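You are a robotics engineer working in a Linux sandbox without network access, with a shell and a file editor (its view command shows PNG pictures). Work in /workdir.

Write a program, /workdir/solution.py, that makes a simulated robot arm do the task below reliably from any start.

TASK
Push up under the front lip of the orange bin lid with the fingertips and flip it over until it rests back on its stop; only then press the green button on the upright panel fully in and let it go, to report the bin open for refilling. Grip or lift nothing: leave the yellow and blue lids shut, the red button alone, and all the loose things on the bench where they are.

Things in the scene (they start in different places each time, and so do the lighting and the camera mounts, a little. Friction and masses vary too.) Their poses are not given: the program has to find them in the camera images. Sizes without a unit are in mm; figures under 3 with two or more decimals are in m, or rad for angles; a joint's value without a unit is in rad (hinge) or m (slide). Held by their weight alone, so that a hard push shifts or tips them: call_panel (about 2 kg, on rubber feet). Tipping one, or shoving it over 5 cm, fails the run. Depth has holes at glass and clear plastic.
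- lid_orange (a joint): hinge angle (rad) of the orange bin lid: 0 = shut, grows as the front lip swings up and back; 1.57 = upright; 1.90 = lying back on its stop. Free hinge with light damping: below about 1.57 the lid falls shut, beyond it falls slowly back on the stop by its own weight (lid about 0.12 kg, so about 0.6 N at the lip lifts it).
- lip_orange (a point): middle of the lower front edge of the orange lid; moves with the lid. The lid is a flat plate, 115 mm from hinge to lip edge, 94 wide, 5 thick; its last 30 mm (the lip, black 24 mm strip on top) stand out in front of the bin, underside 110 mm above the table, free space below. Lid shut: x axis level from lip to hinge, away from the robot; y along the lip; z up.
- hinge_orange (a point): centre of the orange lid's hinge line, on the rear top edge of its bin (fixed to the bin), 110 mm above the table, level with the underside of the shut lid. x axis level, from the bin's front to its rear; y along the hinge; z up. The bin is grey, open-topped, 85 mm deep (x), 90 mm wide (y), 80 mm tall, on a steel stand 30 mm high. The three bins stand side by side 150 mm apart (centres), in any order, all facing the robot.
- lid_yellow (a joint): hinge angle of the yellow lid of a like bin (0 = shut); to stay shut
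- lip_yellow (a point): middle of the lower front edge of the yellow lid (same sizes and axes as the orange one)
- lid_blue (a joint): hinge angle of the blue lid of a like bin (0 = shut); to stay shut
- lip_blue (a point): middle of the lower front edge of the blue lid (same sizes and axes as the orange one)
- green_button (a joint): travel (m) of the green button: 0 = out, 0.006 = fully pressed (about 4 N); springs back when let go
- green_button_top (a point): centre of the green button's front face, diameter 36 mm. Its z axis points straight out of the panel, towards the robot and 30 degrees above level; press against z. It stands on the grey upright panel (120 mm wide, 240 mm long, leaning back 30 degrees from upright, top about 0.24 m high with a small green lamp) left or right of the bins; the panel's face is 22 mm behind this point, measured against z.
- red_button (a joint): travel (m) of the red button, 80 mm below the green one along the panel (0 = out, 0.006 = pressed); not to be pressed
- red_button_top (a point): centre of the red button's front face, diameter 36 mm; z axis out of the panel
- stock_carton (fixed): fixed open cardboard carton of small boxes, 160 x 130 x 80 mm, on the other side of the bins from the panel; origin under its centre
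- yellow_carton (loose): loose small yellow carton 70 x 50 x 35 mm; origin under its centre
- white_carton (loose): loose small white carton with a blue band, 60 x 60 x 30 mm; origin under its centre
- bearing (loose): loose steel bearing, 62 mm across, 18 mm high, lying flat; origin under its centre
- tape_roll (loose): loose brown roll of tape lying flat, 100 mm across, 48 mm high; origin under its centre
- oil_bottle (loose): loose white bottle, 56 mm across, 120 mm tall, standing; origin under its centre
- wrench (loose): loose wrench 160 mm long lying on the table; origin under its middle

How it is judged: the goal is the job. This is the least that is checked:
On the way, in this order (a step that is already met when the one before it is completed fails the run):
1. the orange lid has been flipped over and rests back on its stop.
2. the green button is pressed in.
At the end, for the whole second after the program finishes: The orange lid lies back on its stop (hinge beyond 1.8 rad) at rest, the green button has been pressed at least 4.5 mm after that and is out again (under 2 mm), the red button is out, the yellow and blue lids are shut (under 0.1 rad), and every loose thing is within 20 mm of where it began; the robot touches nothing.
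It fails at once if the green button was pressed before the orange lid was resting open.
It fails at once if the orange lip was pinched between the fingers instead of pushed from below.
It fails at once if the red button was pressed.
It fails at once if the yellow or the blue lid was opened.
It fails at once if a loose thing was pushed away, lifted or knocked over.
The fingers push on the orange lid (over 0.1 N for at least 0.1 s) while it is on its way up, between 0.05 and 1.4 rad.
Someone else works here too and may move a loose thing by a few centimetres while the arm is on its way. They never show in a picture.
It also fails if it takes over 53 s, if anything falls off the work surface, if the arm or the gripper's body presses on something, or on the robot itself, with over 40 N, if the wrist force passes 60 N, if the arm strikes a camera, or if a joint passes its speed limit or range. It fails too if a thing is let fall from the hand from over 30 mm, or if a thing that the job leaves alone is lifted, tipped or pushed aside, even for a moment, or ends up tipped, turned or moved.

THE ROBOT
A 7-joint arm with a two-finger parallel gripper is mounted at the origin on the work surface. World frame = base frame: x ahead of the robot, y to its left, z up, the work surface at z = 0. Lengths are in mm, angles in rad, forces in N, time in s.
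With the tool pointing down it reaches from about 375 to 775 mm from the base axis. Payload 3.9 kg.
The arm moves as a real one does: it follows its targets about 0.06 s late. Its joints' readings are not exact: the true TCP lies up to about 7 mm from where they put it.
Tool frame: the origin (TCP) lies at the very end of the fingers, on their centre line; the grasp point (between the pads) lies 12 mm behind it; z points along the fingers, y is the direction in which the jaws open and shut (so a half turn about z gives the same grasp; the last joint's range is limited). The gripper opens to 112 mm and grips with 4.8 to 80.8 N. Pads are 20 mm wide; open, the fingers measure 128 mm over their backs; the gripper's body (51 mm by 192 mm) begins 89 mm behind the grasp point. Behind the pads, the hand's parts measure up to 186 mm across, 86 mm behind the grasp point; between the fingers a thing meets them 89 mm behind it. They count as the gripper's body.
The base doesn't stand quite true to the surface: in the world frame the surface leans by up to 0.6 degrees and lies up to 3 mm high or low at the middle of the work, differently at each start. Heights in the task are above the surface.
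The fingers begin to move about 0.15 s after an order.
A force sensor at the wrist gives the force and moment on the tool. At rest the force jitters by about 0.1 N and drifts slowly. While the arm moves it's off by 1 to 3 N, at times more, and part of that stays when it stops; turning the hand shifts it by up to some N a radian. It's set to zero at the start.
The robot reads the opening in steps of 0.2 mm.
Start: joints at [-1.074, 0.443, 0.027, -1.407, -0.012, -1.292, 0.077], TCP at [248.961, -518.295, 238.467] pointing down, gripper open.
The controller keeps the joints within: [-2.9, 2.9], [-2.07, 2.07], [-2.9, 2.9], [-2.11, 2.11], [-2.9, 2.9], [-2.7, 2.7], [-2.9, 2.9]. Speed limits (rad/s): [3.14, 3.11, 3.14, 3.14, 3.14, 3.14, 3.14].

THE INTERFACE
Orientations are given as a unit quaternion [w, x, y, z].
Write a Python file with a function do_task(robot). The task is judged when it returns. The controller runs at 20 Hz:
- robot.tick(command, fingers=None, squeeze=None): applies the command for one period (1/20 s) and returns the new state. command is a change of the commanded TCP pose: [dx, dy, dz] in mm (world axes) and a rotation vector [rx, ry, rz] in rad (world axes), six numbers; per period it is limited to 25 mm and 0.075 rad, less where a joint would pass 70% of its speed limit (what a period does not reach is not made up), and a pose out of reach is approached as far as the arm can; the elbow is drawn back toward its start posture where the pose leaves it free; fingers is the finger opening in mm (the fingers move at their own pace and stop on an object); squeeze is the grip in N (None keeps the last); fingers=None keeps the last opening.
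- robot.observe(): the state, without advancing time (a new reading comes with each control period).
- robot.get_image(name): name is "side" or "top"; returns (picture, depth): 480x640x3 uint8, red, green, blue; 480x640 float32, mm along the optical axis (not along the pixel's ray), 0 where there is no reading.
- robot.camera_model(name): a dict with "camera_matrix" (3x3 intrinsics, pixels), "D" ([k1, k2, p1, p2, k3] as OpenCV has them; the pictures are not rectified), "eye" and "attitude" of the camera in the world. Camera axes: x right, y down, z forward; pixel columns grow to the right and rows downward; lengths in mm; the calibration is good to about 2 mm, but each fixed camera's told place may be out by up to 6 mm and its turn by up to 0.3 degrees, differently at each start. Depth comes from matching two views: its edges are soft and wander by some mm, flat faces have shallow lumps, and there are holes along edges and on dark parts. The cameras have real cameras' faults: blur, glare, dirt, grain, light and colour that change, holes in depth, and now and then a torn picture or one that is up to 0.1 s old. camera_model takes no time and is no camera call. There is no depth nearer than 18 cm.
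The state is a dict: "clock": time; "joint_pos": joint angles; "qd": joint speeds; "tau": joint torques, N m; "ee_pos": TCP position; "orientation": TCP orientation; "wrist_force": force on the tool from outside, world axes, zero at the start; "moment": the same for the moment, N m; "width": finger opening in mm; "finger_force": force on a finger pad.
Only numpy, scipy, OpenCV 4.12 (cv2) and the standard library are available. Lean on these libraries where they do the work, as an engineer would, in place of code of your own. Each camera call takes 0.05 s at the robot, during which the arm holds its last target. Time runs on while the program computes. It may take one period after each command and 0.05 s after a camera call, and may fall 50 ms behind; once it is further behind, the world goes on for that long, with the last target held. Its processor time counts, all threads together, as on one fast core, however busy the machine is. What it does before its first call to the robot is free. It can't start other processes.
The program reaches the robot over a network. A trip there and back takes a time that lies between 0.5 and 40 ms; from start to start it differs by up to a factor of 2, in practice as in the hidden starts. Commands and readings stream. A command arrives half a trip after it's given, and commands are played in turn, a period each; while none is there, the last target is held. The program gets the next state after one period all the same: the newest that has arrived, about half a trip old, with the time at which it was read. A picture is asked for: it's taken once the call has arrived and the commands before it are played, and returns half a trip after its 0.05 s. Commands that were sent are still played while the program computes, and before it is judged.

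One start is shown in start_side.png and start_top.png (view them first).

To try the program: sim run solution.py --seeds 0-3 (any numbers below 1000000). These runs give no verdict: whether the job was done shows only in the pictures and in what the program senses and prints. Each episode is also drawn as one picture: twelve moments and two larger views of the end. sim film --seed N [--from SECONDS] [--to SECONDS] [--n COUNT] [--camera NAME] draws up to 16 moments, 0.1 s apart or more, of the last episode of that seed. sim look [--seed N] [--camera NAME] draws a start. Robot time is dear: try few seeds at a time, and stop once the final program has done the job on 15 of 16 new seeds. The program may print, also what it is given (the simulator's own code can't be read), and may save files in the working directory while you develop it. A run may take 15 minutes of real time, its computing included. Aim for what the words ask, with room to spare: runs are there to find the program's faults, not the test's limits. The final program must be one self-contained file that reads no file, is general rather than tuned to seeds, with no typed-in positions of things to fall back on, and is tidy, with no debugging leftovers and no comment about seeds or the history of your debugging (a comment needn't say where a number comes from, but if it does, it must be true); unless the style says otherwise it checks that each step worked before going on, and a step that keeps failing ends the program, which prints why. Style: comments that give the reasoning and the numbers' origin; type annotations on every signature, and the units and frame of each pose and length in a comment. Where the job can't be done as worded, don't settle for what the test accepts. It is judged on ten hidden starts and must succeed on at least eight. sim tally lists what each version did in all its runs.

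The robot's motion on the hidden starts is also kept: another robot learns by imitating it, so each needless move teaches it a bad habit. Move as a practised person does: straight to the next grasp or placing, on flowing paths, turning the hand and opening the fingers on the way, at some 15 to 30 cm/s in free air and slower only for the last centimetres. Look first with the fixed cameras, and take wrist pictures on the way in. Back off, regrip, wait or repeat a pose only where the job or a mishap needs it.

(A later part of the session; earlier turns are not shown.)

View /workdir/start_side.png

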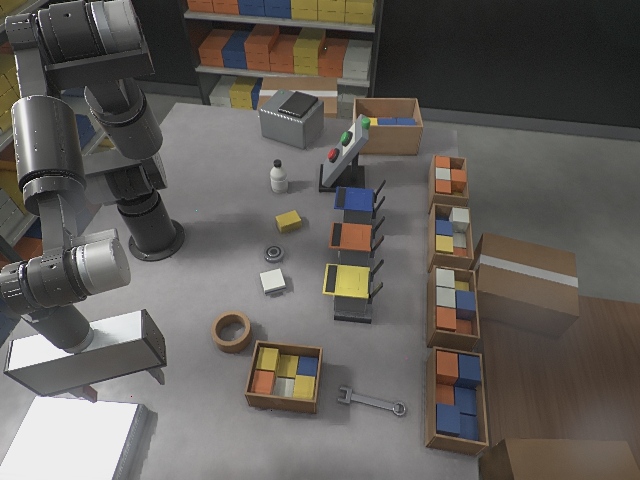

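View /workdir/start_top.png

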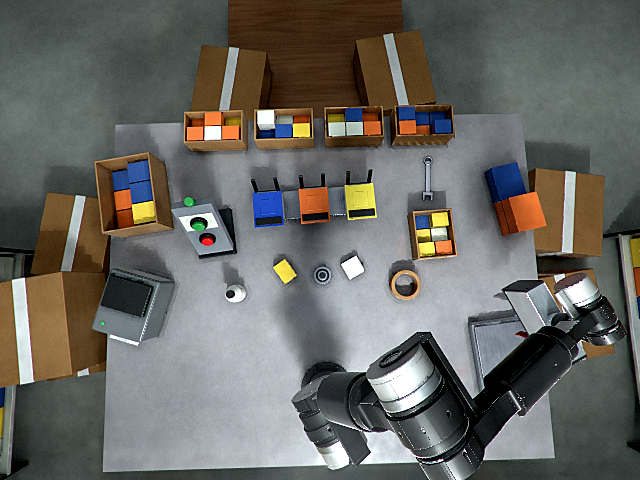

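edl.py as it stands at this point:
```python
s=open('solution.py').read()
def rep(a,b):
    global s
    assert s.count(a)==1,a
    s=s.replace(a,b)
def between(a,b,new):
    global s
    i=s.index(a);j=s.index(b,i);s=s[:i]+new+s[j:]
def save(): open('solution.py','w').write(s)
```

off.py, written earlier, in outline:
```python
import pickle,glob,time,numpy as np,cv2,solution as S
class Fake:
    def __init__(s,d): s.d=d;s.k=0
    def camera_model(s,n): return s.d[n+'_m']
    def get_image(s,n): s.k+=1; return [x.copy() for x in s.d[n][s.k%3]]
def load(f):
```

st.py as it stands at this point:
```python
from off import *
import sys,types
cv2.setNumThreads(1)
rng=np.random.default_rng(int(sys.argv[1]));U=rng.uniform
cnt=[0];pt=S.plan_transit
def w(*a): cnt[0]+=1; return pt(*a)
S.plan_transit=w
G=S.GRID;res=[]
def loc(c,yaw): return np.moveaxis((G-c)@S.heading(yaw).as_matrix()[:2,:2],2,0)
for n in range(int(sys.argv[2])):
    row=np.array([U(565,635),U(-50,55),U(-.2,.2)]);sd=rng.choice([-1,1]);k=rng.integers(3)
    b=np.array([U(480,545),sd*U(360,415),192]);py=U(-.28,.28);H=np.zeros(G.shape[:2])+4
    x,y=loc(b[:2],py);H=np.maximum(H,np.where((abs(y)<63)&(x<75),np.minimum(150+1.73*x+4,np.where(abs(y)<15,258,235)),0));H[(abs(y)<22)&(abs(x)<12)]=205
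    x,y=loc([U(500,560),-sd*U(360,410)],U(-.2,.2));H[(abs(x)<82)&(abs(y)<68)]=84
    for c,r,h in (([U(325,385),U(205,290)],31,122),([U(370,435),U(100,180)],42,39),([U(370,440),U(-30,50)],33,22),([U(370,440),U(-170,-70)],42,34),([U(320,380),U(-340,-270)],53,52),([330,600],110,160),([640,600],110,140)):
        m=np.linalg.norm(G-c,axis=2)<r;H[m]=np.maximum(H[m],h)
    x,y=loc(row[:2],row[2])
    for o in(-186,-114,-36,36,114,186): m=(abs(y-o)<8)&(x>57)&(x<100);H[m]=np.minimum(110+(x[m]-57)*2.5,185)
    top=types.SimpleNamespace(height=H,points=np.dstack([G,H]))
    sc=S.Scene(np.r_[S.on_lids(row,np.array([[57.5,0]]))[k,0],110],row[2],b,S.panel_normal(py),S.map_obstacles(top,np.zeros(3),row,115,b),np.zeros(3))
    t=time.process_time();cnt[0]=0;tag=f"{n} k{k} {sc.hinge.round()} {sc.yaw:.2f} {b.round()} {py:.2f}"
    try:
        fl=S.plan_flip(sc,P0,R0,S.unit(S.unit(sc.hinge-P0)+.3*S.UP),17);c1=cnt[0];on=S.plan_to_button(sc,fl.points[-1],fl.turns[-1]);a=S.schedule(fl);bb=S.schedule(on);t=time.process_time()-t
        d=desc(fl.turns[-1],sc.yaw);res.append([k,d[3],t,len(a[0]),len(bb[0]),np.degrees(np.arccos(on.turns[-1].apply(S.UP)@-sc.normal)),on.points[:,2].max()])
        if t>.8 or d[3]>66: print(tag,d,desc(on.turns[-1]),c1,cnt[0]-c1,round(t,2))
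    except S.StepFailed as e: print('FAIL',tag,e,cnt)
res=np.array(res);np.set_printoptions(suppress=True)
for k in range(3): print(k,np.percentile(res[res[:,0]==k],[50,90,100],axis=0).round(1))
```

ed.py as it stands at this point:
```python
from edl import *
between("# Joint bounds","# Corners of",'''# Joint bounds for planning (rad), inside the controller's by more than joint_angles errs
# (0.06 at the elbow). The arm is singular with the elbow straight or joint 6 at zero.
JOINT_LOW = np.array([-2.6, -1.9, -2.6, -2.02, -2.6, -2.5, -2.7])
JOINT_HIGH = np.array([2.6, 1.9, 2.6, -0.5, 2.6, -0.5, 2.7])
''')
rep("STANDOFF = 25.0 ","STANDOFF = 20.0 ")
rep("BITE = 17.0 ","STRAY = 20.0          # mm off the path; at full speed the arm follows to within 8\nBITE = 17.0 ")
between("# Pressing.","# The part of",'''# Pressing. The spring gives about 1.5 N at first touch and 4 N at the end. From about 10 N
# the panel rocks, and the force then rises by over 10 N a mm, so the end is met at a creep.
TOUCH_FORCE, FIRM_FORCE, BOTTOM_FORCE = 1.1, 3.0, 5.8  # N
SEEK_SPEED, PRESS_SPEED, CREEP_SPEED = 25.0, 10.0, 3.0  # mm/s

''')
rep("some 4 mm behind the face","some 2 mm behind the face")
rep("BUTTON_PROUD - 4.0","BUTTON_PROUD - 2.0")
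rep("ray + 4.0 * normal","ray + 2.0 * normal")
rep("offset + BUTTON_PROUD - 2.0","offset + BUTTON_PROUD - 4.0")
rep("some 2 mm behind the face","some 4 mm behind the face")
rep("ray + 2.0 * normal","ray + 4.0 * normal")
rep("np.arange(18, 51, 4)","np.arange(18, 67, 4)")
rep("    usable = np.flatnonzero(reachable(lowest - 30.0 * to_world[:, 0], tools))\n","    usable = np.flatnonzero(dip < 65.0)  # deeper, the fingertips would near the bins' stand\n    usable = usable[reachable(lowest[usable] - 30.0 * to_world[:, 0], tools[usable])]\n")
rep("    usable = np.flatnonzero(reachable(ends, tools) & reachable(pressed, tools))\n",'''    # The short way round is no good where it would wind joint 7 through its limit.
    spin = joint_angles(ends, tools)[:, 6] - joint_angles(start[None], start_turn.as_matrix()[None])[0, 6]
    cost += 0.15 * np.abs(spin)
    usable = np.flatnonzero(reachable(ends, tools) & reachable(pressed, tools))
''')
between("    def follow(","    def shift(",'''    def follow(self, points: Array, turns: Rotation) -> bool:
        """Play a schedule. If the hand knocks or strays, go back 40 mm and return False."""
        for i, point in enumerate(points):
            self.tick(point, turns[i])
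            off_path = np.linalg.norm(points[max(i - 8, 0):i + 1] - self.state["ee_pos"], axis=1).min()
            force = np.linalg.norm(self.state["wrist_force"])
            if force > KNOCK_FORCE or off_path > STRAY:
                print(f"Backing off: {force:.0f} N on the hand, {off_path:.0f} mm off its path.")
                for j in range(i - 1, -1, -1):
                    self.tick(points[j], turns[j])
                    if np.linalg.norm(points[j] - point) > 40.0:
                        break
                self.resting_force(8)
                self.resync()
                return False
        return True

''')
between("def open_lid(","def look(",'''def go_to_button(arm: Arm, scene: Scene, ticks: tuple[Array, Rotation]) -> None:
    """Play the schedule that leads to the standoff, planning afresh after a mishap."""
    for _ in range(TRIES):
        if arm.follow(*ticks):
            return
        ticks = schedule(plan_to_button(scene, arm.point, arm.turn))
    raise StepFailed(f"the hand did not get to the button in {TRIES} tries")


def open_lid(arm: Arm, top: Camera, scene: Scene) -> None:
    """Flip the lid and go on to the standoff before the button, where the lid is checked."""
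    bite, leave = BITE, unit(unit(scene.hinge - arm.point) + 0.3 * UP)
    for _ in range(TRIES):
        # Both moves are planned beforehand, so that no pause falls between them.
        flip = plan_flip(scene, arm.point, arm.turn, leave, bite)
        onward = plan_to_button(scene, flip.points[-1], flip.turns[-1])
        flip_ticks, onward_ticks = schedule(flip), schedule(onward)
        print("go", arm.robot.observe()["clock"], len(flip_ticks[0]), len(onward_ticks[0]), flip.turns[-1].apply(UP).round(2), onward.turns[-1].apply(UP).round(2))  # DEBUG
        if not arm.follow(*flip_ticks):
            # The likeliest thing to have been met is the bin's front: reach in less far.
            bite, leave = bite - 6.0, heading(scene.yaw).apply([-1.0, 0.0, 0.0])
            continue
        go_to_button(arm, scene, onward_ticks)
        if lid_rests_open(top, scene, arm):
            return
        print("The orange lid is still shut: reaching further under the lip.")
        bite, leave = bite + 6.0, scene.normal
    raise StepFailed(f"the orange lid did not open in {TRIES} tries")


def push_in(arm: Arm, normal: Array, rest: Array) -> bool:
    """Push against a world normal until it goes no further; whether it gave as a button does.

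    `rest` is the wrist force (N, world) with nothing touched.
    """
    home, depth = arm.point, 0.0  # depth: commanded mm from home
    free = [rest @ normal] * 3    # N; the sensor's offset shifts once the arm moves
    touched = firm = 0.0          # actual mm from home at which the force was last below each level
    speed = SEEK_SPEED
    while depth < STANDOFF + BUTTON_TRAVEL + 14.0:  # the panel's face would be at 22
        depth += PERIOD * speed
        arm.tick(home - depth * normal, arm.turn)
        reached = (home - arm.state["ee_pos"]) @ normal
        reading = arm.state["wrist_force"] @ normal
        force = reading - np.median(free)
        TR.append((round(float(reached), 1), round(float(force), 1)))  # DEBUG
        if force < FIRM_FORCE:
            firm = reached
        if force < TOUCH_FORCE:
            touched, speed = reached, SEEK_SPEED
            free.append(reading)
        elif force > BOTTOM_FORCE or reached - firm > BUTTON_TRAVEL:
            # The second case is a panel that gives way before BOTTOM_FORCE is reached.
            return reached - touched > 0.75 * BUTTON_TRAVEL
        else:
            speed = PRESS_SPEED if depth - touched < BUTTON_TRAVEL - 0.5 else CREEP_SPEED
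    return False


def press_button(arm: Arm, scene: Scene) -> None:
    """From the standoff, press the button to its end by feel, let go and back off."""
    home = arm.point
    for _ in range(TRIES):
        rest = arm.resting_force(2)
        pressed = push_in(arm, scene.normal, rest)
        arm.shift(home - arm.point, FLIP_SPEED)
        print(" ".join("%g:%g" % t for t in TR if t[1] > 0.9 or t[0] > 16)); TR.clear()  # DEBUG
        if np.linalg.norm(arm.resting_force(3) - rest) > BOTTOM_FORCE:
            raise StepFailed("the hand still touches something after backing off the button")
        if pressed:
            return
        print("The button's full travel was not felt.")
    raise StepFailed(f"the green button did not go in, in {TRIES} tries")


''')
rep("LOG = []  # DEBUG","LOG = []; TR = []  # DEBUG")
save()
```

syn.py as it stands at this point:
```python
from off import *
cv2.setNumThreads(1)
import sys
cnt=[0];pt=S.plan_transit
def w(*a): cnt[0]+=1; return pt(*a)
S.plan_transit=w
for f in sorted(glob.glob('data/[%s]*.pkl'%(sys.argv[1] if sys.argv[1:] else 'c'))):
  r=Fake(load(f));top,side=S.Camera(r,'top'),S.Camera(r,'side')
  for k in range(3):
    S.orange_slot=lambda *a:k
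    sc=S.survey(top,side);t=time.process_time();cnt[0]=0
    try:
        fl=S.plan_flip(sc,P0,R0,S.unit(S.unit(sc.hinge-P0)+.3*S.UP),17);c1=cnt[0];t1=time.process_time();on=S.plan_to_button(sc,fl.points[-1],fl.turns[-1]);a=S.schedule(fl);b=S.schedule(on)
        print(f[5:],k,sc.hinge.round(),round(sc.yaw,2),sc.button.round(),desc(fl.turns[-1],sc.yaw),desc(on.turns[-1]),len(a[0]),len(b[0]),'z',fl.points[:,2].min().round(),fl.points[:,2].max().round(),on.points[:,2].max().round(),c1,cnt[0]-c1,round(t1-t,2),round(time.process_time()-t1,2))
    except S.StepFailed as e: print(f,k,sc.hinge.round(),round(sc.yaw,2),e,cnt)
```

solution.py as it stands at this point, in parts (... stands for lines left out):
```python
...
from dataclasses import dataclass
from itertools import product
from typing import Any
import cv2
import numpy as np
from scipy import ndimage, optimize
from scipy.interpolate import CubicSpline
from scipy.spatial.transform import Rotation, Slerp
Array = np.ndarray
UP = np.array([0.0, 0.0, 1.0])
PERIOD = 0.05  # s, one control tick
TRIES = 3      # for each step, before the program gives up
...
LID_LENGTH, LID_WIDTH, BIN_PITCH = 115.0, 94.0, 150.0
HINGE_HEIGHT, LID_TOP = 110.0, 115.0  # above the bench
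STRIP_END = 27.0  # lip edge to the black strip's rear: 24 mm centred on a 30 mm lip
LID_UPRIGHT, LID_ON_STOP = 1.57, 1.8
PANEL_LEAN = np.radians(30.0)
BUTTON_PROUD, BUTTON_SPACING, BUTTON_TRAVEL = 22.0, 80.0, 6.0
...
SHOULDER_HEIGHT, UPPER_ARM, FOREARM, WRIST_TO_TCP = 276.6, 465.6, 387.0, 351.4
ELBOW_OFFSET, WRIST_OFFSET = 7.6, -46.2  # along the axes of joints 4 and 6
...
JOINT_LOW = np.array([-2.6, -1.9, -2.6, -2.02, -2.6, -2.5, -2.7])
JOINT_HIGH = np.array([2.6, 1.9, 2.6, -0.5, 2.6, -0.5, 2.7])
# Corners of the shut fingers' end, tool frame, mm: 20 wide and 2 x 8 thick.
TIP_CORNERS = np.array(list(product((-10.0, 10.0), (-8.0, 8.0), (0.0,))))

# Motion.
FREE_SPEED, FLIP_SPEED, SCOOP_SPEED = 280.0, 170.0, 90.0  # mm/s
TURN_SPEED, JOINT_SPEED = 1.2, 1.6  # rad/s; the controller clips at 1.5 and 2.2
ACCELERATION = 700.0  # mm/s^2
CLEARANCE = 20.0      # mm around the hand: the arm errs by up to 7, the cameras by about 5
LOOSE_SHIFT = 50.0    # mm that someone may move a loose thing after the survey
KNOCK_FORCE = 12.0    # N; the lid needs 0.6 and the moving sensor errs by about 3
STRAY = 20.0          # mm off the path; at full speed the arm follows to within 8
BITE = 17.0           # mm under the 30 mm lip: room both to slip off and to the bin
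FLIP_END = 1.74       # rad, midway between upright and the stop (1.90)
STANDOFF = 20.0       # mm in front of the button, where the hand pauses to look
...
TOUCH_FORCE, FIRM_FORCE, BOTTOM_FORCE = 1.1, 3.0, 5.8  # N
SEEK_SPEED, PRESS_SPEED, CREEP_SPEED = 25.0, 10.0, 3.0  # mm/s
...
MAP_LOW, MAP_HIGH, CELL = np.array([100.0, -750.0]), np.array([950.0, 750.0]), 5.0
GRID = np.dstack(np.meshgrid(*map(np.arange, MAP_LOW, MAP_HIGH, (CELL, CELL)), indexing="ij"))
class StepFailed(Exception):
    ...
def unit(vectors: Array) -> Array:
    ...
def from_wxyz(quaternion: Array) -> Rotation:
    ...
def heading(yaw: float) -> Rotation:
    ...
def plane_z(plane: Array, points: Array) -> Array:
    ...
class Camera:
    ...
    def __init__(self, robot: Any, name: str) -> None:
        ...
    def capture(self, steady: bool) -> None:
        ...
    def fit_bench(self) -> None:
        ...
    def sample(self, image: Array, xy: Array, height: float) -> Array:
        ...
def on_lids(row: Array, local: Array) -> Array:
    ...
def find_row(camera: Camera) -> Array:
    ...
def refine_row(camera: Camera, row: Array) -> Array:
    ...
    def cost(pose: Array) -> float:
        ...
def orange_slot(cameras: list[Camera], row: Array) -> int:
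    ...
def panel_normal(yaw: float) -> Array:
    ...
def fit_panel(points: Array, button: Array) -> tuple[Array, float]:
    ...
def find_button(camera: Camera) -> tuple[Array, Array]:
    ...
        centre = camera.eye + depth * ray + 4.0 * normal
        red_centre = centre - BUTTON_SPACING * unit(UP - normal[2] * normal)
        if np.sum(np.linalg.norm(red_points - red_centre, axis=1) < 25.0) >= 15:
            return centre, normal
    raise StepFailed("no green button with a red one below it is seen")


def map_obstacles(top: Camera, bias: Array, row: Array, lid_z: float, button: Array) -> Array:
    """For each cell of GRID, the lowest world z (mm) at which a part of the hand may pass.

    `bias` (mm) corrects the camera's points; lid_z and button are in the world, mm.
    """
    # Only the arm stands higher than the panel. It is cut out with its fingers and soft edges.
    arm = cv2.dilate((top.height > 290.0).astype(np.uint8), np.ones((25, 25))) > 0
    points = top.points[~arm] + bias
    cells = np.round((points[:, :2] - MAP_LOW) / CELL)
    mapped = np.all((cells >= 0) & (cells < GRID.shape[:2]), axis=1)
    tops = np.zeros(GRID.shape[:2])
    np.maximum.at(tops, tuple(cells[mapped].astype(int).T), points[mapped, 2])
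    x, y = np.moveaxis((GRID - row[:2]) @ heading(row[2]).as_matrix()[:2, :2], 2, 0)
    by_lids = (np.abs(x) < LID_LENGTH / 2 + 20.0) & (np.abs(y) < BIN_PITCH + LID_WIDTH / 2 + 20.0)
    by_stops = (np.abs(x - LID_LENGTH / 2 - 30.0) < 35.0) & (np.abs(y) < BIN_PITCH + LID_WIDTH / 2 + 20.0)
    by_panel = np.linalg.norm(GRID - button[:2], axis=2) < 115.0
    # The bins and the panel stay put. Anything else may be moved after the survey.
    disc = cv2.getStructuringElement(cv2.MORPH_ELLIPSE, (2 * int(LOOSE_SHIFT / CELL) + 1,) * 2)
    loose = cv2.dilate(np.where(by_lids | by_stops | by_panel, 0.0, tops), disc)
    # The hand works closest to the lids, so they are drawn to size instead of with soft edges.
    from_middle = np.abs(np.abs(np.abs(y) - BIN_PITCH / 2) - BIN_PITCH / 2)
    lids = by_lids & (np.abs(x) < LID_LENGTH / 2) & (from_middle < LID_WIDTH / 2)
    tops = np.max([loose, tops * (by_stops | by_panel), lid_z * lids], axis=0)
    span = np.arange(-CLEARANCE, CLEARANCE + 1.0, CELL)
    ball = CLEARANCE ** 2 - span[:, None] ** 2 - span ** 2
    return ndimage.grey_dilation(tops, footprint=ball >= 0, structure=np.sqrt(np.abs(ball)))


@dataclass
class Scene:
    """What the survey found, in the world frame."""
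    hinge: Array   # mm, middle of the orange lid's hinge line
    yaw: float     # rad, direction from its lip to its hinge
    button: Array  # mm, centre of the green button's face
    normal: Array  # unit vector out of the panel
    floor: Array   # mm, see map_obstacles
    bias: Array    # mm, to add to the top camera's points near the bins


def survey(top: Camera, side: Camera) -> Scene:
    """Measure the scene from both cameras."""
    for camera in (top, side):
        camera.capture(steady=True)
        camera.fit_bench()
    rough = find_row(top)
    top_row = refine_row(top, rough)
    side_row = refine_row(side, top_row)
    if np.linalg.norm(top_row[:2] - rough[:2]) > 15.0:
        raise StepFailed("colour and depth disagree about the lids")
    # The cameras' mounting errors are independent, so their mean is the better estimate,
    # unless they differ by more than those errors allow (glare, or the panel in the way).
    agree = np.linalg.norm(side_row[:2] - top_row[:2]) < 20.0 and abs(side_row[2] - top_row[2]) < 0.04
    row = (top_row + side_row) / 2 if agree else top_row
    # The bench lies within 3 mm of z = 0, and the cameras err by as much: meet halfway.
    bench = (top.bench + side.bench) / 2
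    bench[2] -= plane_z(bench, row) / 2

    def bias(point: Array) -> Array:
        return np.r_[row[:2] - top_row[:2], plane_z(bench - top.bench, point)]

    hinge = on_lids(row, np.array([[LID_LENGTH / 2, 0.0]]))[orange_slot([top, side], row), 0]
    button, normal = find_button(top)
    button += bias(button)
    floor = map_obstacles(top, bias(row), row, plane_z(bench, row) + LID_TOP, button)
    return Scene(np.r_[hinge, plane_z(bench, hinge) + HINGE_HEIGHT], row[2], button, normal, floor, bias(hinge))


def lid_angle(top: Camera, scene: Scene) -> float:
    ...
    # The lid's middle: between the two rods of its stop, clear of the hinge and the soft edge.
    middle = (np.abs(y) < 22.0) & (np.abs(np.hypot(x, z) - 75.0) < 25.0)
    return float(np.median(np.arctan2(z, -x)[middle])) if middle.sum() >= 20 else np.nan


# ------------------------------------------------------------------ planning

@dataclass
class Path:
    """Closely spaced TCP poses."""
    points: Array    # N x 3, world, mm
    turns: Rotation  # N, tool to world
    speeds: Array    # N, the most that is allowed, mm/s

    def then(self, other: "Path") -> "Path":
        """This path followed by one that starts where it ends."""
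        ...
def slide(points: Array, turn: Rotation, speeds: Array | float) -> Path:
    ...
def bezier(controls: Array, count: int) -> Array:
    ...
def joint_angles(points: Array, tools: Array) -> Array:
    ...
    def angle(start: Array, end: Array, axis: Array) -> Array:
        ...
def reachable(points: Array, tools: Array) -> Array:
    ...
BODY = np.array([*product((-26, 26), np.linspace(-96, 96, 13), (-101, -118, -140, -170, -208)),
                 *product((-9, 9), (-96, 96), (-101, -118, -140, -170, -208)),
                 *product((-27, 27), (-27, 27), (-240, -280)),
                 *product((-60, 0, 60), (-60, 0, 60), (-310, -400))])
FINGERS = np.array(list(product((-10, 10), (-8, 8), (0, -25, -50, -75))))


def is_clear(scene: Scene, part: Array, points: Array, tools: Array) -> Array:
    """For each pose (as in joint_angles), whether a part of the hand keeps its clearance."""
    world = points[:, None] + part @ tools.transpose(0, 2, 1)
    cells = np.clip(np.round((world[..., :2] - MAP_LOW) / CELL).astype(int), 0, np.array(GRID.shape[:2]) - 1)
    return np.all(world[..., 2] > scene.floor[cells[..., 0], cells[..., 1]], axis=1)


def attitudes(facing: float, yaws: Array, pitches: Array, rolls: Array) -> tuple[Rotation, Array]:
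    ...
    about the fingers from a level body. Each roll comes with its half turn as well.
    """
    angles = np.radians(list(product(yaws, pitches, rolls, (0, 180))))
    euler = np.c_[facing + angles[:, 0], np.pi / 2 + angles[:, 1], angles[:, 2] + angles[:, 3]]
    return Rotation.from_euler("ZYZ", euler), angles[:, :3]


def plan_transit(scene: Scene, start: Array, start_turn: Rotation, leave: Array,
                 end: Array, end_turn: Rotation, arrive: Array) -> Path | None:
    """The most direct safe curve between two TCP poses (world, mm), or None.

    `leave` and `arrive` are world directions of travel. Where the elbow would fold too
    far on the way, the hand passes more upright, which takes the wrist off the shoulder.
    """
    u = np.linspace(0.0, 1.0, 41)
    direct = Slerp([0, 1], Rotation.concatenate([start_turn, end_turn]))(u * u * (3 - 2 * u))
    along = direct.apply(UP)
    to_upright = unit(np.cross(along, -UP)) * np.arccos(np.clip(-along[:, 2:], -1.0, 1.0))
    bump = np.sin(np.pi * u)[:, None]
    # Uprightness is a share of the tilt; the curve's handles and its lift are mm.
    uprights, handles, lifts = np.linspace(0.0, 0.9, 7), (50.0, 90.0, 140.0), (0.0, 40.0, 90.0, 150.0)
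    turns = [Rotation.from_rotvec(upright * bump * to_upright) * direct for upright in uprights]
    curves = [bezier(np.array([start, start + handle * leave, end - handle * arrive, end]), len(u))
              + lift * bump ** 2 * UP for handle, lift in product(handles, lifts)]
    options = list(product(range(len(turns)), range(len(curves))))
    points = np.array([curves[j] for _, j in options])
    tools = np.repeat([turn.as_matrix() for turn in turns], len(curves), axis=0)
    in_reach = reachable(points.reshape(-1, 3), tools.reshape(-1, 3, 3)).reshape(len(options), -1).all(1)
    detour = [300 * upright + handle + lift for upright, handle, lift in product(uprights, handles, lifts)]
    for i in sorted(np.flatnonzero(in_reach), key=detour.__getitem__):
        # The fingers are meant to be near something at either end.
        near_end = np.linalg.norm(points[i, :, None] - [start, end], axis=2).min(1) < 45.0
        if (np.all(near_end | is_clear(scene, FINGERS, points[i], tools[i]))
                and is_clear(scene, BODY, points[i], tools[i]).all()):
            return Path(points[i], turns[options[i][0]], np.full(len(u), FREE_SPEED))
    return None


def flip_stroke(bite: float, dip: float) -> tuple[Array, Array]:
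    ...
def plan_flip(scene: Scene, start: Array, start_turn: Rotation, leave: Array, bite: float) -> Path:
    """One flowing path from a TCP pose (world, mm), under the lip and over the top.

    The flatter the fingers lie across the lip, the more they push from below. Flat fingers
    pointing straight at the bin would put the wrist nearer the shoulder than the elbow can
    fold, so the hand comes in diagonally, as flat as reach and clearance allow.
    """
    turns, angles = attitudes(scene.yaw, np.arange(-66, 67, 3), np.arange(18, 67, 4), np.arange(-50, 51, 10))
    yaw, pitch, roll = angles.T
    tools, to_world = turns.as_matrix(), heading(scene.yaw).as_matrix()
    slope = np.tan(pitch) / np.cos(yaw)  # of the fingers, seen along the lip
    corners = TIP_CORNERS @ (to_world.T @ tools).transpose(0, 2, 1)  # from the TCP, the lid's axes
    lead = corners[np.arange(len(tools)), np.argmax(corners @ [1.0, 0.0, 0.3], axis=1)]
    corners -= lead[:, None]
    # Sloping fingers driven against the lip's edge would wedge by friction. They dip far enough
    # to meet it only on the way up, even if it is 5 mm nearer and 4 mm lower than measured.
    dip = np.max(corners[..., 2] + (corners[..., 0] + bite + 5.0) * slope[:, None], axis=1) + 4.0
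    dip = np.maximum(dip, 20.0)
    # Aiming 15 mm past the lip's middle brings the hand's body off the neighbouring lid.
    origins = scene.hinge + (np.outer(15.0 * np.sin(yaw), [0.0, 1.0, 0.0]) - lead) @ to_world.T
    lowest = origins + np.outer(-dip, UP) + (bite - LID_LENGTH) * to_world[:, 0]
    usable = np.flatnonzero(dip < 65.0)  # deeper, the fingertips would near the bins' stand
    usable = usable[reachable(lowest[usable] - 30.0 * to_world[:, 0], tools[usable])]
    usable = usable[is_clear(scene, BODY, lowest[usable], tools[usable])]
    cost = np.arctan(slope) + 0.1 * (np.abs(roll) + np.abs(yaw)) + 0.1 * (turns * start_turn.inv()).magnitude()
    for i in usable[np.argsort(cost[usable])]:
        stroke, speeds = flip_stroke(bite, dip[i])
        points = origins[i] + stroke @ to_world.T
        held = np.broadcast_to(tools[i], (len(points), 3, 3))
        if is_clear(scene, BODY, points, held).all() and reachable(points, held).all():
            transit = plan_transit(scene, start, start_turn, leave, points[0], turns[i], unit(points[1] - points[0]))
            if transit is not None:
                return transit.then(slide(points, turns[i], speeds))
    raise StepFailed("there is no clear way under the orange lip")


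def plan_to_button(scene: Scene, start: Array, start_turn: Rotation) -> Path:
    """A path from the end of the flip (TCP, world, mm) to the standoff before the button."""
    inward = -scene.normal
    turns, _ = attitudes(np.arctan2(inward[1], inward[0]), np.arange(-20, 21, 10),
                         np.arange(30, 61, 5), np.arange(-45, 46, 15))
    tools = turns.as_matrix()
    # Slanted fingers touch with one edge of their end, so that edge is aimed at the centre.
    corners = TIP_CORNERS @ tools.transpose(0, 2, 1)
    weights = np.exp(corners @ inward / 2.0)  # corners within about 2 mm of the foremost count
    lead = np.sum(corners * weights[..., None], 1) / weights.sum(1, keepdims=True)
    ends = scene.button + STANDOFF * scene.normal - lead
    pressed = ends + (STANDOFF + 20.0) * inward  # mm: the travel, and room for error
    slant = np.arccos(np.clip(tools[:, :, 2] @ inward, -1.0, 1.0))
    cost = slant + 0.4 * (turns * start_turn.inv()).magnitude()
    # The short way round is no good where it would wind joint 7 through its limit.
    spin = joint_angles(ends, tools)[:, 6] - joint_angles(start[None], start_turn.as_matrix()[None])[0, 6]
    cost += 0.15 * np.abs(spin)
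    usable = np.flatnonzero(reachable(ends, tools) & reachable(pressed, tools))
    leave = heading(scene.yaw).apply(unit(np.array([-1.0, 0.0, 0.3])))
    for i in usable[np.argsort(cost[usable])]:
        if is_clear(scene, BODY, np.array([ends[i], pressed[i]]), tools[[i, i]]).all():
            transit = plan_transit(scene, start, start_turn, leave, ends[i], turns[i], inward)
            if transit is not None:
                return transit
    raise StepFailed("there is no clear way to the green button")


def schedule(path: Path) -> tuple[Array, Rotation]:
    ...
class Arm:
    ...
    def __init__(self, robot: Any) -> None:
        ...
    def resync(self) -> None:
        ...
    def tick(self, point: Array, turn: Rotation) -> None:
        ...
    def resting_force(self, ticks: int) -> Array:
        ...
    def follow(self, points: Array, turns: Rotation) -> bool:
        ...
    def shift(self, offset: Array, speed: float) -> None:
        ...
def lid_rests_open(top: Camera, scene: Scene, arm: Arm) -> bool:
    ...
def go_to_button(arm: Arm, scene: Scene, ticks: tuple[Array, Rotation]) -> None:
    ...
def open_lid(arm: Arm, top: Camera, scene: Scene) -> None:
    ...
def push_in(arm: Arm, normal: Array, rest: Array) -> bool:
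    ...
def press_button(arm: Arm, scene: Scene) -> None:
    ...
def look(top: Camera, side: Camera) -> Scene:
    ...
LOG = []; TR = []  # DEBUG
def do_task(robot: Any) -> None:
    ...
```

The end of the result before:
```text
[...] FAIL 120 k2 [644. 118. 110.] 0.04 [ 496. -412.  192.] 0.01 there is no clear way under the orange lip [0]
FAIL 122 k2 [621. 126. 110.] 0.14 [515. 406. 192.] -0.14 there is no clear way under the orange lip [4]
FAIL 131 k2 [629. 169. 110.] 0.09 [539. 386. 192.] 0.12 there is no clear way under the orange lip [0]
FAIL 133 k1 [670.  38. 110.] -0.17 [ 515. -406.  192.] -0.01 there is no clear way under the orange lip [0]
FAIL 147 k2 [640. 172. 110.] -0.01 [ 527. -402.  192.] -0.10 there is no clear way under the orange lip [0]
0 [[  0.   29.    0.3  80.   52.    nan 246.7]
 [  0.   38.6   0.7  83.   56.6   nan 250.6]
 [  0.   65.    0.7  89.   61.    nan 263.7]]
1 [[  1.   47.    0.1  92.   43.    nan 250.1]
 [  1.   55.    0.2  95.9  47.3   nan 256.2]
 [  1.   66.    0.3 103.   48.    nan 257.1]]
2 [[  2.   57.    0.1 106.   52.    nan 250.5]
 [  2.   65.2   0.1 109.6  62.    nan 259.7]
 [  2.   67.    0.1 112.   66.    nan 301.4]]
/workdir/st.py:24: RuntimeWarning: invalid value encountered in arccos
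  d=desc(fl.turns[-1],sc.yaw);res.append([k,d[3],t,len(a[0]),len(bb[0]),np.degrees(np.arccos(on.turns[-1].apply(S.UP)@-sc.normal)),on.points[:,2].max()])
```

```bash
cd /workdir; cat > ed.py <<'E'
from edl import *
between("    turns, angles = attitudes(scene.yaw","    for i in usable[np.argsort(cost[usable])]:\n        stroke",'''    turns, angles = attitudes(scene.yaw, np.arange(-84, 85, 4), np.arange(18, 63, 4), np.arange(-45, 46, 15))
    yaw, pitch, roll = angles.T
    tools, to_world = turns.as_matrix(), heading(scene.yaw).as_matrix()
    corners = TIP_CORNERS @ (to_world.T @ tools).transpose(0, 2, 1)  # from the TCP, in the lid's axes
    lead = corners[np.arange(len(tools)), np.argmax(corners @ [1.0, 0.0, 0.3], axis=1)]
    corners -= lead[:, None]
    # How far in from the lip's end on the wrist's side to aim, mm. Past the middle takes the
    # hand's body off the next lid; fingers that lie more along the lip are put under its end.
    inset = np.where(np.abs(yaw) < np.radians(62.0), LID_WIDTH / 2 + 15.0 * np.abs(np.sin(yaw)), 24.0)
    # Sloping fingers driven against the lip's edge would wedge by friction. They dip far enough
    # to meet it only on the way up, even if it reaches 5 mm further and 4 mm lower than measured.
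    to_front = (bite + 5.0 + corners[..., 0].T) / np.cos(yaw)
    to_end = (inset + 5.0 + np.sign(yaw) * corners[..., 1].T) / np.maximum(np.abs(np.sin(yaw)), 1e-3)
    needed = np.max(corners[..., 2].T + np.minimum(to_front, to_end) * np.tan(pitch), axis=0) + 4.0
    dip = np.maximum(needed, 20.0)
    origins = scene.hinge + np.outer(np.sign(yaw) * (inset - LID_WIDTH / 2), to_world[:, 1]) - lead @ to_world.T
    lowest = origins + np.outer(-dip, UP) + (bite - LID_LENGTH) * to_world[:, 0]
    usable = np.flatnonzero(dip < 65.0)  # any deeper, the fingertips would near the bins' stand
    usable = usable[reachable(lowest[usable] - 30.0 * to_world[:, 0], tools[usable])]
    usable = usable[is_clear(scene, BODY, lowest[usable], tools[usable])]
    # Contact near the fingertips (mm) is weighed against turning the hand (rad).
    cost = needed + 10.0 * np.abs(yaw) + 4.0 * (np.abs(roll) + (turns * start_turn.inv()).magnitude())
''')
save()
E
python3 ed.py; sed -i 's/t>.8 or d\[3\]>66/t>.8 or d[1]>52/; s/k,d\[3\],t/k,d[1],t/; s/on.turns\[-1\].apply(S.UP)@-sc.normal/min(1,on.turns[-1].apply(S.UP)@-sc.normal)/' st.py
export OMP_NUM_THREADS=1 OPENBLAS_NUM_THREADS=1; python3 syn.py;  python3 st.py 0 150
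cat > dbg.py <<'E'
from off import *
np.set_printoptions(linewidth=200,suppress=True,precision=2)
r=Fake(load('data/c360861.pkl'));top,side=S.Camera(r,'top'),S.Camera(r,'side');S.orange_slot=lambda *a:0;sc=S.survey(top,side)
fl=S.plan_flip(sc,P0,R0,S.unit(S.unit(sc.hinge-P0)+.3*S.UP),17)
pt=S.plan_transit;n=[0]
def w(sc,a,ra,l,b,rb,v):
    o=pt(sc,a,ra,l,b,rb,v);n[0]+=1
    if n[0]%12==1 or o: print(desc(rb),S.joint_angles(np.array([a,b]),np.array([ra.as_matrix(),rb.as_matrix()])).ravel(),round((rb*ra.inv()).magnitude(),2),o is not None)
    return o
S.plan_transit=w;S.plan_to_button(sc,fl.points[-1],fl.turns[-1])
E
python3 dbg.py
```

```text
c358333.pkl 0 [ 634. -173.  109.] -0.12 [ 524. -365.  189.] [ 48.  26. -30.  36.] [  4.  30. -30.  30.] 79 28 z 77.0 238.0 211.0 1 1 0.05 0.01
c358333.pkl 1 [652. -24. 110.] -0.12 [ 524. -365.  189.] [ 64.  46. -45.  67.] [  4.  35. -45.  35.] 93 35 z 64.0 238.0 214.0 1 1 0.04 0.02
c358333.pkl 2 [671. 125. 112.] -0.12 [ 524. -365.  189.] [-48.  34.   0.  45.] [ -6.  40. -45.  40.] 107 59 z 76.0 335.0 208.0 1 1 0.05 0.02
c359790.pkl 0 [678. -94. 107.] 0.14 [494. 376. 192.] [ 32.  18. -15.  21.] [-17.  35. -15.  36.] 83 53 z 75.0 238.0 210.0 1 125 0.05 0.61
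c359790.pkl 1 [658.  54. 107.] 0.14 [494. 376. 192.] [ 56.  22. -45.  36.] [-17.  35. -15.  36.] 93 47 z 81.0 238.0 253.0 1 36 0.05 0.18
c359790.pkl 2 [638. 203. 108.] 0.14 [494. 376. 192.] [ 64.  54. -45.  72.] [-17.  35. -15.  36.] 109 39 z 50.0 271.0 253.0 1 1 0.05 0.02
c360861.pkl 0 [ 641. -177.  109.] 0.02 [530. 395. 190.] [ 32.  18. -15.  21.] [-14.  30.  -0.  31.] 77 59 z 77.0 238.0 211.0 1 174 0.05 0.83
c360861.pkl 1 [638. -27. 109.] 0.02 [530. 395. 190.] [ 60.  30. -45.  49.] [-14.  30.  -0.  31.] 90 47 z 78.0 238.0 254.0 1 28 0.04 0.15
c360861.pkl 2 [634. 123. 109.] 0.02 [530. 395. 190.] [-68.  58. -15.  77.] [-14.  30.   0.  31.] 111 32 z 47.0 324.0 212.0 1 1 0.05 0.02
c366891.pkl 0 [ 643. -178.  110.] -0.15 [522. 372. 199.] [ 48.  18. -15.  26.] [-15.  30.   0.  31.] 79 58 z 78.0 238.0 218.0 2 137 0.05 0.65
c366891.pkl 1 [665. -30. 111.] -0.15 [522. 372. 199.] [ 64.  46. -45.  67.] [-15.  30.   0.  31.] 93 45 z 65.0 238.0 221.0 1 8 0.04 0.05
c366891.pkl 2 [687. 119. 112.] -0.15 [522. 372. 199.] [-40.  50.  30.  57.] [-15.  30.  45.  31.] 103 37 z 65.0 241.0 231.0 1 1 0.05 0.02
FAIL 36 k1 [631.   9. 110.] -0.09 [491. 402. 192.] 0.20 there is no clear way under the orange lip [0]
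38 k2 [615. 125. 110.] 0.20 [499. 405. 192.] -0.23 [ 64.  54. -45.  72.] [-13.  30.   0.  31.] 2 1 0.07
FAIL 50 k1 [623.  37. 110.] -0.00 [ 519. -407.  192.] -0.12 there is no clear way under the orange lip [0]
51 k2 [698. 147. 110.] -0.17 [507. 382. 192.] -0.20 [-24.  62. -30.  64.] [-12.  35. -15.  36.] 1 1 0.08
FAIL 52 k1 [625. -40. 110.] -0.16 [524. 392. 192.] 0.09 there is no clear way under the orange lip [0]
FAIL 57 k2 [604. 120. 110.] 0.13 [544. 402. 192.] 0.05 there is no clear way under the orange lip [0]
FAIL 64 k2 [687. 167. 110.] -0.12 [501. 392. 192.] -0.22 there is no clear way under the orange lip [0]
FAIL 67 k2 [646. 116. 110.] -0.04 [481. 368. 192.] 0.17 there is no clear way under the orange lip [0]
FAIL 69 k2 [617. 155. 110.] 0.09 [ 535. -413.  192.] -0.03 there is no clear way under the orange lip [0]
72 k2 [701.  93. 110.] -0.12 [517. 367. 192.] -0.28 [-44.  54.  30.  62.] [-16.  30.  15.  31.] 1 1 0.07
83 k2 [710. 119. 110.] -0.18 [517. 362. 192.] 0.15 [-28.  58. -15.  61.] [-11.  45. -30.  46.] 1 1 0.08
87 k1 [642.  31. 110.] -0.07 [538. 410. 192.] 0.04 [ 64.  58. -45.  75.] [  2.  50. -45.  50.] 2 1 0.1
FAIL 90 k1 [626.  -2. 110.] -0.19 [507. 365. 192.] -0.23 there is no clear way under the orange lip [0]
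FAIL 91 k0 [ 690. -178.  110.] 0.19 [ 512. -362.  192.] -0.05 there is no clear way under the orange lip [0]
FAIL 94 k1 [629.  38. 110.] -0.03 [490. 382. 192.] -0.00 there is no clear way under the orange lip [0]
FAIL 96 k1 [624.  49. 110.] -0.08 [ 515. -376.  192.] -0.16 there is no clear way under the orange lip [0]
100 k0 [ 715. -182.  110.] 0.17 [ 485. -394.  192.] 0.22 [ 16.  58. -45.  59.] [ 13.  30. -45.  31.] 1 1 0.08
FAIL 102 k1 [636. -21. 110.] -0.13 [ 504. -362.  192.] -0.16 there is no clear way under the orange lip [0]
FAIL 103 k1 [633.  -8. 110.] -0.14 [ 510. -415.  192.] -0.19 there is no clear way under the orange lip [0]
104 k2 [695. 139. 110.] -0.19 [481. 389. 192.] -0.04 [-24.  62.   0.  64.] [-12.  40.   0.  41.] 1 1 0.07
FAIL 109 k2 [628. 201. 110.] -0.02 [ 491. -411.  192.] 0.15 there is no clear way under the orange lip [0]
FAIL 112 k2 [617. 169. 110.] 0.14 [ 488. -388.  192.] -0.02 there is no clear way under the orange lip [0]
113 k2 [708. 157. 110.] -0.11 [504. 389. 192.] -0.08 [-28.  58. -30.  61.] [-15.  35. -15.  36.] 1 1 0.07
117 k1 [649. -47. 110.] -0.17 [ 489. -375.  192.] 0.27 [ 64.  54. -45.  72.] [ 15.  30. -45.  31.] 1 1 0.06
120 k2 [644. 118. 110.] 0.04 [ 496. -412.  192.] 0.01 [-64.  54.  15.  72.] [  1.  30. -45.  30.] 1 1 0.07
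129 k2 [692. 115. 110.] -0.07 [485. 379. 192.] -0.03 [-48.  54.   0.  64.] [-12.  45. -15.  46.] 1 1 0.07
FAIL 131 k2 [629. 169. 110.] 0.09 [539. 386. 192.] 0.12 there is no clear way under the orange lip [0]
133 k1 [670.  38. 110.] -0.17 [ 515. -406.  192.] -0.01 [ 64.  54. -45.  72.] [ -1.  30. -45.  30.] 1 1 0.06
FAIL 143 k2 [691. 180. 110.] -0.19 [533. 396. 192.] 0.04 there is no clear way under the orange lip [0]
FAIL 147 k2 [640. 172. 110.] -0.01 [ 527. -402.  192.] -0.10 there is no clear way under the orange lip [0]
0 [[  0.   22.    0.3  80.   52.    5.  247. ]
 [  0.   32.8   0.7  82.7  56.4  21.4 250.8]
 [  0.   58.    0.8  91.   58.   28.8 299.7]]
1 [[  1.   34.    0.1  92.   43.    5.  248.4]
 [  1.   50.    0.2  99.   47.   21.4 255.5]
 [  1.   58.    0.3 102.   49.   26.  255.7]]
2 [[  2.   46.    0.1 106.   53.    5.  250.1]
 [  2.   55.6   0.1 109.4  64.4  20.5 255.6]
 [  2.   62.    0.1 111.   73.   26.  265.8]]
[-14.  30. -15.  31.] [-0.77  0.72  0.   -1.76  1.54 -1.19  0.45  1.14  0.59  0.   -1.94 -1.39 -1.04 -0.98] 0.84 False
[-14.  35.  30.  36.] [-0.77  0.72  0.   -1.76  1.54 -1.19  0.45  1.12  0.55  0.   -1.91 -1.3  -0.98 -0.3 ] 1.38 False
[-24.  35. -15.  37.] [-0.77  0.72  0.   -1.76  1.54 -1.19  0.45  1.14  0.63  0.   -1.77 -1.13 -1.13 -1.11] 1.03 False
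[-14.  40.  30.  41.] [-0.77  0.72  0.   -1.76  1.54 -1.19  0.45  1.1   0.53  0.   -1.88 -1.19 -0.93 -0.42] 1.42 False
[-14.  40.  45.  41.] [-0.77  0.72  0.   -1.76  1.54 -1.19  0.45  1.1   0.53  0.   -1.88 -1.19 -0.93 -0.16] 1.64 False
[-24.  45. -15.  48.] [-0.77  0.72  0.   -1.76  1.54 -1.19  0.45  1.09  0.57  0.   -1.71 -0.95 -1.05 -1.31] 1.09 False
[-4. 45. 45. 45.] [-0.77  0.72  0.   -1.76  1.54 -1.19  0.45  1.04  0.44  0.   -1.95 -1.2  -0.74 -0.32] 1.55 False
[ 6. 50.  0. 50.] [-0.77  0.72  0.   -1.76  1.54 -1.19  0.45  0.96  0.38  0.   -1.99 -1.12 -0.57 -1.38] 0.86 False
[-34.  40.   0.  45.] [-0.77  0.72  0.   -1.76  1.54 -1.19  0.45  1.13  0.68  0.   -1.59 -0.93 -1.24 -0.94] 1.36 False
[-24.  45.  45.  48.] [-0.77  0.72  0.   -1.76  1.54 -1.19  0.45  1.09  0.58  0.   -1.7  -0.95 -1.05 -0.27] 1.81 False
[-14.  55. -30.  56.] [-0.77  0.72  0.   -1.76  1.54 -1.19  0.45  1.01  0.48  0.   -1.74 -0.79 -0.88 -1.91] 0.93 False
[ -4.  55. -45.  55.] [-0.77  0.72  0.   -1.76  1.54 -1.19  0.45  0.98  0.42  0.   -1.84 -0.83 -0.73 -2.29] 0.82 False
[-4. 55. 30. 55.] [-0.77  0.72  0.   -1.76  1.54 -1.19  0.45  0.98  0.43  0.   -1.83 -0.83 -0.74 -0.98] 1.42 False
[ -4.  60. -30.  60.] [-0.77  0.72  0.   -1.76  1.54 -1.19  0.45  0.95  0.43  0.   -1.76 -0.66 -0.77 -2.21] 0.88 False
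[-14.  60.   0.  61.] [-0.77  0.72  0.   -1.76  1.54 -1.19  0.45  0.98  0.48  0.   -1.67 -0.64 -0.9  -1.54] 1.23 False
[-14.  30.   0.  31.] [-0.77  0.72  0.   -1.76  1.54 -1.19  0.45  1.14  0.59  0.   -1.94 -1.39 -1.04  2.42] 2.57 True
```

```bash
cd /workdir; cat > ed.py <<'E'
from edl import *
between("CLEARANCE = 20.0","KNOCK_FORCE",'''# Room kept around the hand (the arm errs by up to 7 mm), and the further room for a loose thing
# being moved after the survey, mm. The later pairs serve where the first leaves no good way.
MARGINS = ((20.0, 50.0), (15.0, 40.0), (10.0, 30.0))
''')
rep("lid_z: float, button: Array) -> Array:","lid_z: float, button: Array) -> list[Array]:")
rep('"""For each cell of GRID, the lowest world z (mm) at which a part of the hand may pass.','"""For each of the MARGINS, a "floor" on GRID: the lowest world z (mm) open to the hand.')
between("    # The bins and the panel stay put","\n\n@dataclass\nclass Scene",'''    # The hand works closest to the lids, so they are drawn to size instead of with soft edges.
    from_middle = np.abs(np.abs(np.abs(y) - BIN_PITCH / 2) - BIN_PITCH / 2)
    lids = by_lids & (np.abs(x) < LID_LENGTH / 2) & (from_middle < LID_WIDTH / 2)
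    fixed = np.maximum(tops * (by_stops | by_panel), lid_z * lids)
    loose = tops * ~(by_lids | by_stops | by_panel)
    floors = []
    for room, shift in MARGINS:
        disc = cv2.getStructuringElement(cv2.MORPH_ELLIPSE, (2 * int(shift / CELL) + 1,) * 2)
        span = np.arange(-room, room + 1.0, CELL)
        ball = room ** 2 - span[:, None] ** 2 - span ** 2
        floors.append(ndimage.grey_dilation(np.maximum(fixed, cv2.dilate(loose, disc)),
                                            footprint=ball >= 0, structure=np.sqrt(np.abs(ball))))
    return floors
''')
between("    hinge: Array ","\n\ndef survey",'''    hinge: Array         # mm, middle of the orange lid's hinge line
    yaw: float           # rad, direction from its lip to its hinge
    button: Array        # mm, centre of the green button's face
    normal: Array        # unit vector out of the panel
    floors: list[Array]  # mm, see map_obstacles
    bias: Array          # mm, to add to the top camera's points near the bins
''')
rep("    floor = map_obstacles","    floors = map_obstacles")
rep("normal, floor, bias","normal, floors, bias")
rep("def is_clear(scene: Scene,","def is_clear(floor: Array,")
rep("keeps its clearance","stays above the floor")
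rep("scene.floor[cells","floor[cells")
rep("def plan_transit(scene: Scene,","def plan_transit(floor: Array,")
rep("is_clear(scene, FINGERS","is_clear(floor, FINGERS")
rep("is_clear(scene, BODY, points[i]","is_clear(floor, BODY, points[i]")
rep("    usable = usable[is_clear(scene, BODY, lowest[usable], tools[usable])]\n","")
rep("is weighed against turning the hand (rad).","is weighed against turning the hand (rad) and less room.")
rep("    for i in usable[np.argsort(cost[usable])]:\n        stroke, speeds","""    choices = sorted((cost[i] + 12.0 * level, level, i) for level, floor in enumerate(scene.floors)
                     for i in usable[is_clear(floor, BODY, lowest[usable], tools[usable])])
    for _, level, i in choices:
        floor = scene.floors[level]
        stroke, speeds""")
rep("is_clear(scene, BODY, points, held)","is_clear(floor, BODY, points, held)")
rep("plan_transit(scene, start, start_turn, leave, points[0]","plan_transit(floor, start, start_turn, leave, points[0]")
rep("np.arange(30, 61, 5), np.arange(-45, 46, 15))","np.arange(30, 61, 5), np.arange(-90, 90, 15))")
between("    cost = slant + 0.4",'    raise StepFailed("there is no clear way to the green','''    swing = (turns * start_turn.inv()).as_rotvec()
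    cost = slant + 0.4 * np.linalg.norm(swing, axis=1)
    # Joint 7 makes up for what joints 1 and 5 turn the hand. Where its end angle is a full turn
    # from that estimate, the way there would wind it through its limit.
    travel = joint_angles(ends, tools) - joint_angles(start[None], start_turn.as_matrix()[None])
    winds = np.abs(travel[:, 6] - (travel[:, 0] - travel[:, 4] - swing[:, 2])) > np.pi
    usable = np.flatnonzero(~winds & reachable(ends, tools) & reachable(pressed, tools))
    leave = heading(scene.yaw).apply(unit(np.array([-1.0, 0.0, 0.3])))
    for floor in scene.floors:
        if not is_clear(floor, BODY, start[None], start_turn.as_matrix()[None]).all():
            continue
        clear = usable[is_clear(floor, BODY, ends[usable], tools[usable])
                       & is_clear(floor, BODY, pressed[usable], tools[usable])]
        for i in clear[np.argsort(cost[clear])]:
            transit = plan_transit(floor, start, start_turn, leave, ends[i], turns[i], inward)
            if transit is not None:
                return transit
''')
save()
E
python3 ed.py
sed -i 's/^def w(\*a): cnt\[0\]+=1;/def w(*a): cnt[0]+=1; lv.append([f is a[0] for f in sc.floors].index(True));/; s/^cnt=\[0\]/lv=[];cnt=[0]/; s/c1=cnt\[0\];/c1=cnt[0];l1=lv[-1];/; s/round(t,2))/round(t,2),l1,lv[-1])/; s/on.points\[:,2\].max()\])/on.points[:,2].max(),l1,lv[-1],(on.turns[-1]*on.turns[0].inv()).magnitude()])/' st.py syn.py; sed -i 's/,c1,cnt/,"lv",l1,c1,cnt/' syn.py
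export OMP_NUM_THREADS=1 OPENBLAS_NUM_THREADS=1; python3 syn.py;  python3 st.py 0 300
```

```text
c358333.pkl 0 [ 634. -173.  109.] -0.12 [ 524. -365.  189.] [ 48.  26. -30.  36.] [ -6.  35. -60.  35.] 79 30 z 77.0 238.0 208.0 lv 0 1 1 0.07 0.02
c358333.pkl 1 [652. -24. 110.] -0.12 [ 524. -365.  189.] [ 64.  46. -45.  67.] [ -6.  35. -75.  35.] 93 37 z 64.0 238.0 213.0 lv 0 1 1 0.06 0.02
c358333.pkl 2 [671. 125. 112.] -0.12 [ 524. -365.  189.] [-48.  34.   0.  45.] [ -6.  40. -30.  40.] 107 60 z 76.0 335.0 208.0 lv 0 1 1 0.08 0.02
c359790.pkl 0 [678. -94. 107.] 0.14 [494. 376. 192.] [ 32.  18. -15.  21.] [-17.  35. -15.  36.] 83 53 z 75.0 238.0 210.0 lv 0 1 1 0.07 0.02
c359790.pkl 1 [658.  54. 107.] 0.14 [494. 376. 192.] [ 56.  22. -45.  36.] [-17.  35. -15.  36.] 93 47 z 81.0 238.0 253.0 lv 0 1 1 0.06 0.02
c359790.pkl 2 [638. 203. 108.] 0.14 [494. 376. 192.] [ 64.  54. -45.  72.] [-17.  35. -15.  36.] 109 39 z 50.0 271.0 253.0 lv 0 1 1 0.07 0.02
c360861.pkl 0 [ 641. -177.  109.] 0.02 [530. 395. 190.] [ 32.  18. -15.  21.] [-14.  35. -15.  36.] 77 57 z 77.0 238.0 208.0 lv 0 1 1 0.07 0.02
c360861.pkl 1 [638. -27. 109.] 0.02 [530. 395. 190.] [ 60.  30. -45.  49.] [-14.  35. -15.  36.] 90 46 z 78.0 238.0 253.0 lv 0 1 1 0.06 0.02
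c360861.pkl 2 [634. 123. 109.] 0.02 [530. 395. 190.] [-68.  58. -15.  77.] [-14.  30.   0.  31.] 111 32 z 47.0 324.0 212.0 lv 0 1 1 0.08 0.02
c366891.pkl 0 [ 643. -178.  110.] -0.15 [522. 372. 199.] [ 48.  18. -15.  26.] [-15.  35. -15.  36.] 79 56 z 78.0 238.0 216.0 lv 0 2 1 0.07 0.02
c366891.pkl 1 [665. -30. 111.] -0.15 [522. 372. 199.] [ 64.  46. -45.  67.] [-15.  35. -15.  36.] 93 46 z 65.0 238.0 258.0 lv 0 1 1 0.07 0.02
c366891.pkl 2 [687. 119. 112.] -0.15 [522. 372. 199.] [-40.  50.  30.  57.] [-15.  30.  45.  31.] 103 37 z 65.0 241.0 231.0 lv 0 1 1 0.08 0.02
51 k2 [698. 147. 110.] -0.17 [507. 382. 192.] -0.20 [-24.  62. -30.  64.] [-12.  35. -15.  36.] 1 1 0.11 0 0
72 k2 [701.  93. 110.] -0.12 [517. 367. 192.] -0.28 [-44.  54.  30.  62.] [-16.  30.   0.  31.] 1 1 0.1 0 0
83 k2 [710. 119. 110.] -0.18 [517. 362. 192.] 0.15 [-28.  58. -15.  61.] [-11.  45. -30.  46.] 1 1 0.11 0 0
91 k0 [ 690. -178.  110.] 0.19 [ 512. -362.  192.] -0.05 [ 36.  62. -45.  67.] [ -3.  35. -90.  35.] 1 1 0.13 2 0
100 k0 [ 715. -182.  110.] 0.17 [ 485. -394.  192.] 0.22 [ 16.  58. -45.  59.] [ 13.  30. -60.  31.] 1 1 0.15 0 0
104 k2 [695. 139. 110.] -0.19 [481. 389. 192.] -0.04 [-24.  62.   0.  64.] [-12.  40. -15.  41.] 1 1 0.12 0 0
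113 k2 [708. 157. 110.] -0.11 [504. 389. 192.] -0.08 [-28.  58. -30.  61.] [-15.  35. -15.  36.] 1 1 0.12 0 0
129 k2 [692. 115. 110.] -0.07 [485. 379. 192.] -0.03 [-48.  54.   0.  64.] [-12.  45. -30.  46.] 1 1 0.1 0 0
133 k1 [670.  38. 110.] -0.17 [ 515. -406.  192.] -0.01 [ 64.  54. -45.  72.] [ -1.  30. -90.  30.] 1 1 0.09 0 0
143 k2 [691. 180. 110.] -0.19 [533. 396. 192.] 0.04 [-16.  62. -15.  63.] [ -7.  35. -15.  35.] 1 1 0.12 1 0
156 k2 [672. 138. 110.] -0.15 [534. 371. 192.] 0.08 [-40.  58.  30.  64.] [-5. 45.  0. 45.] 1 1 0.09 0 0
196 k2 [680.  95. 110.] -0.12 [520. 368. 192.] -0.17 [-48.  54.  30.  64.] [-20.  35.   0.  37.] 1 1 0.09 0 0
200 k2 [667. 153. 110.] -0.02 [532. 385. 192.] -0.16 [-48.  58. -15.  67.] [ -9.  35. -15.  35.] 1 1 0.09 0 0
241 k2 [696. 160. 110.] -0.15 [534. 395. 192.] 0.15 [-32.  54.  15.  58.] [ -1.  45. -15.  45.] 1 1 0.11 0 0
258 k2 [668. 135. 110.] -0.13 [499. 382. 192.] 0.05 [-40.  62.   0.  68.] [ -7.  45. -30.  45.] 1 1 0.1 0 0
260 k2 [661. 151. 110.] -0.17 [528. 370. 192.] 0.27 [-36.  62.  30.  67.] [-4. 50.  0. 50.] 1 1 0.09 0 0
279 k2 [692. 180. 110.] -0.16 [532. 398. 192.] 0.08 [-20.  62. -15.  63.] [ -6.  40. -15.  40.] 1 1 0.1 0 0
280 k0 [ 665. -182.  110.] 0.03 [ 543. -364.  192.] 0.21 [ 20.  54. -45.  56.] [ 12.  30. -45.  31.] 1 1 0.12 0 0
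0 [[  0.   22.    0.1  80.   47.    5.  247.6   0.    0.    1.2]
 [  0.   36.8   0.1  83.   55.7  30.7 254.4   0.    0.    2.2]
 [  0.   62.    0.1  91.   59.   30.7 297.9   2.    0.    2.5]]
1 [[  1.   34.    0.1  91.   43.    8.7 248.    0.    0.    1. ]
 [  1.   46.    0.1  97.6  47.   30.  255.2   2.    0.    1.7]
 [  1.   54.    0.1 102.   51.   30.7 304.1   2.    0.    1.9]]
2 [[  2.   46.    0.1 106.   49.    5.  250.    0.    0.    0.9]
 [  2.   54.    0.1 110.   67.   25.  254.1   2.    0.    1.4]
 [  2.   62.    0.1 111.   75.   30.7 304.    2.    0.    1.8]]
```

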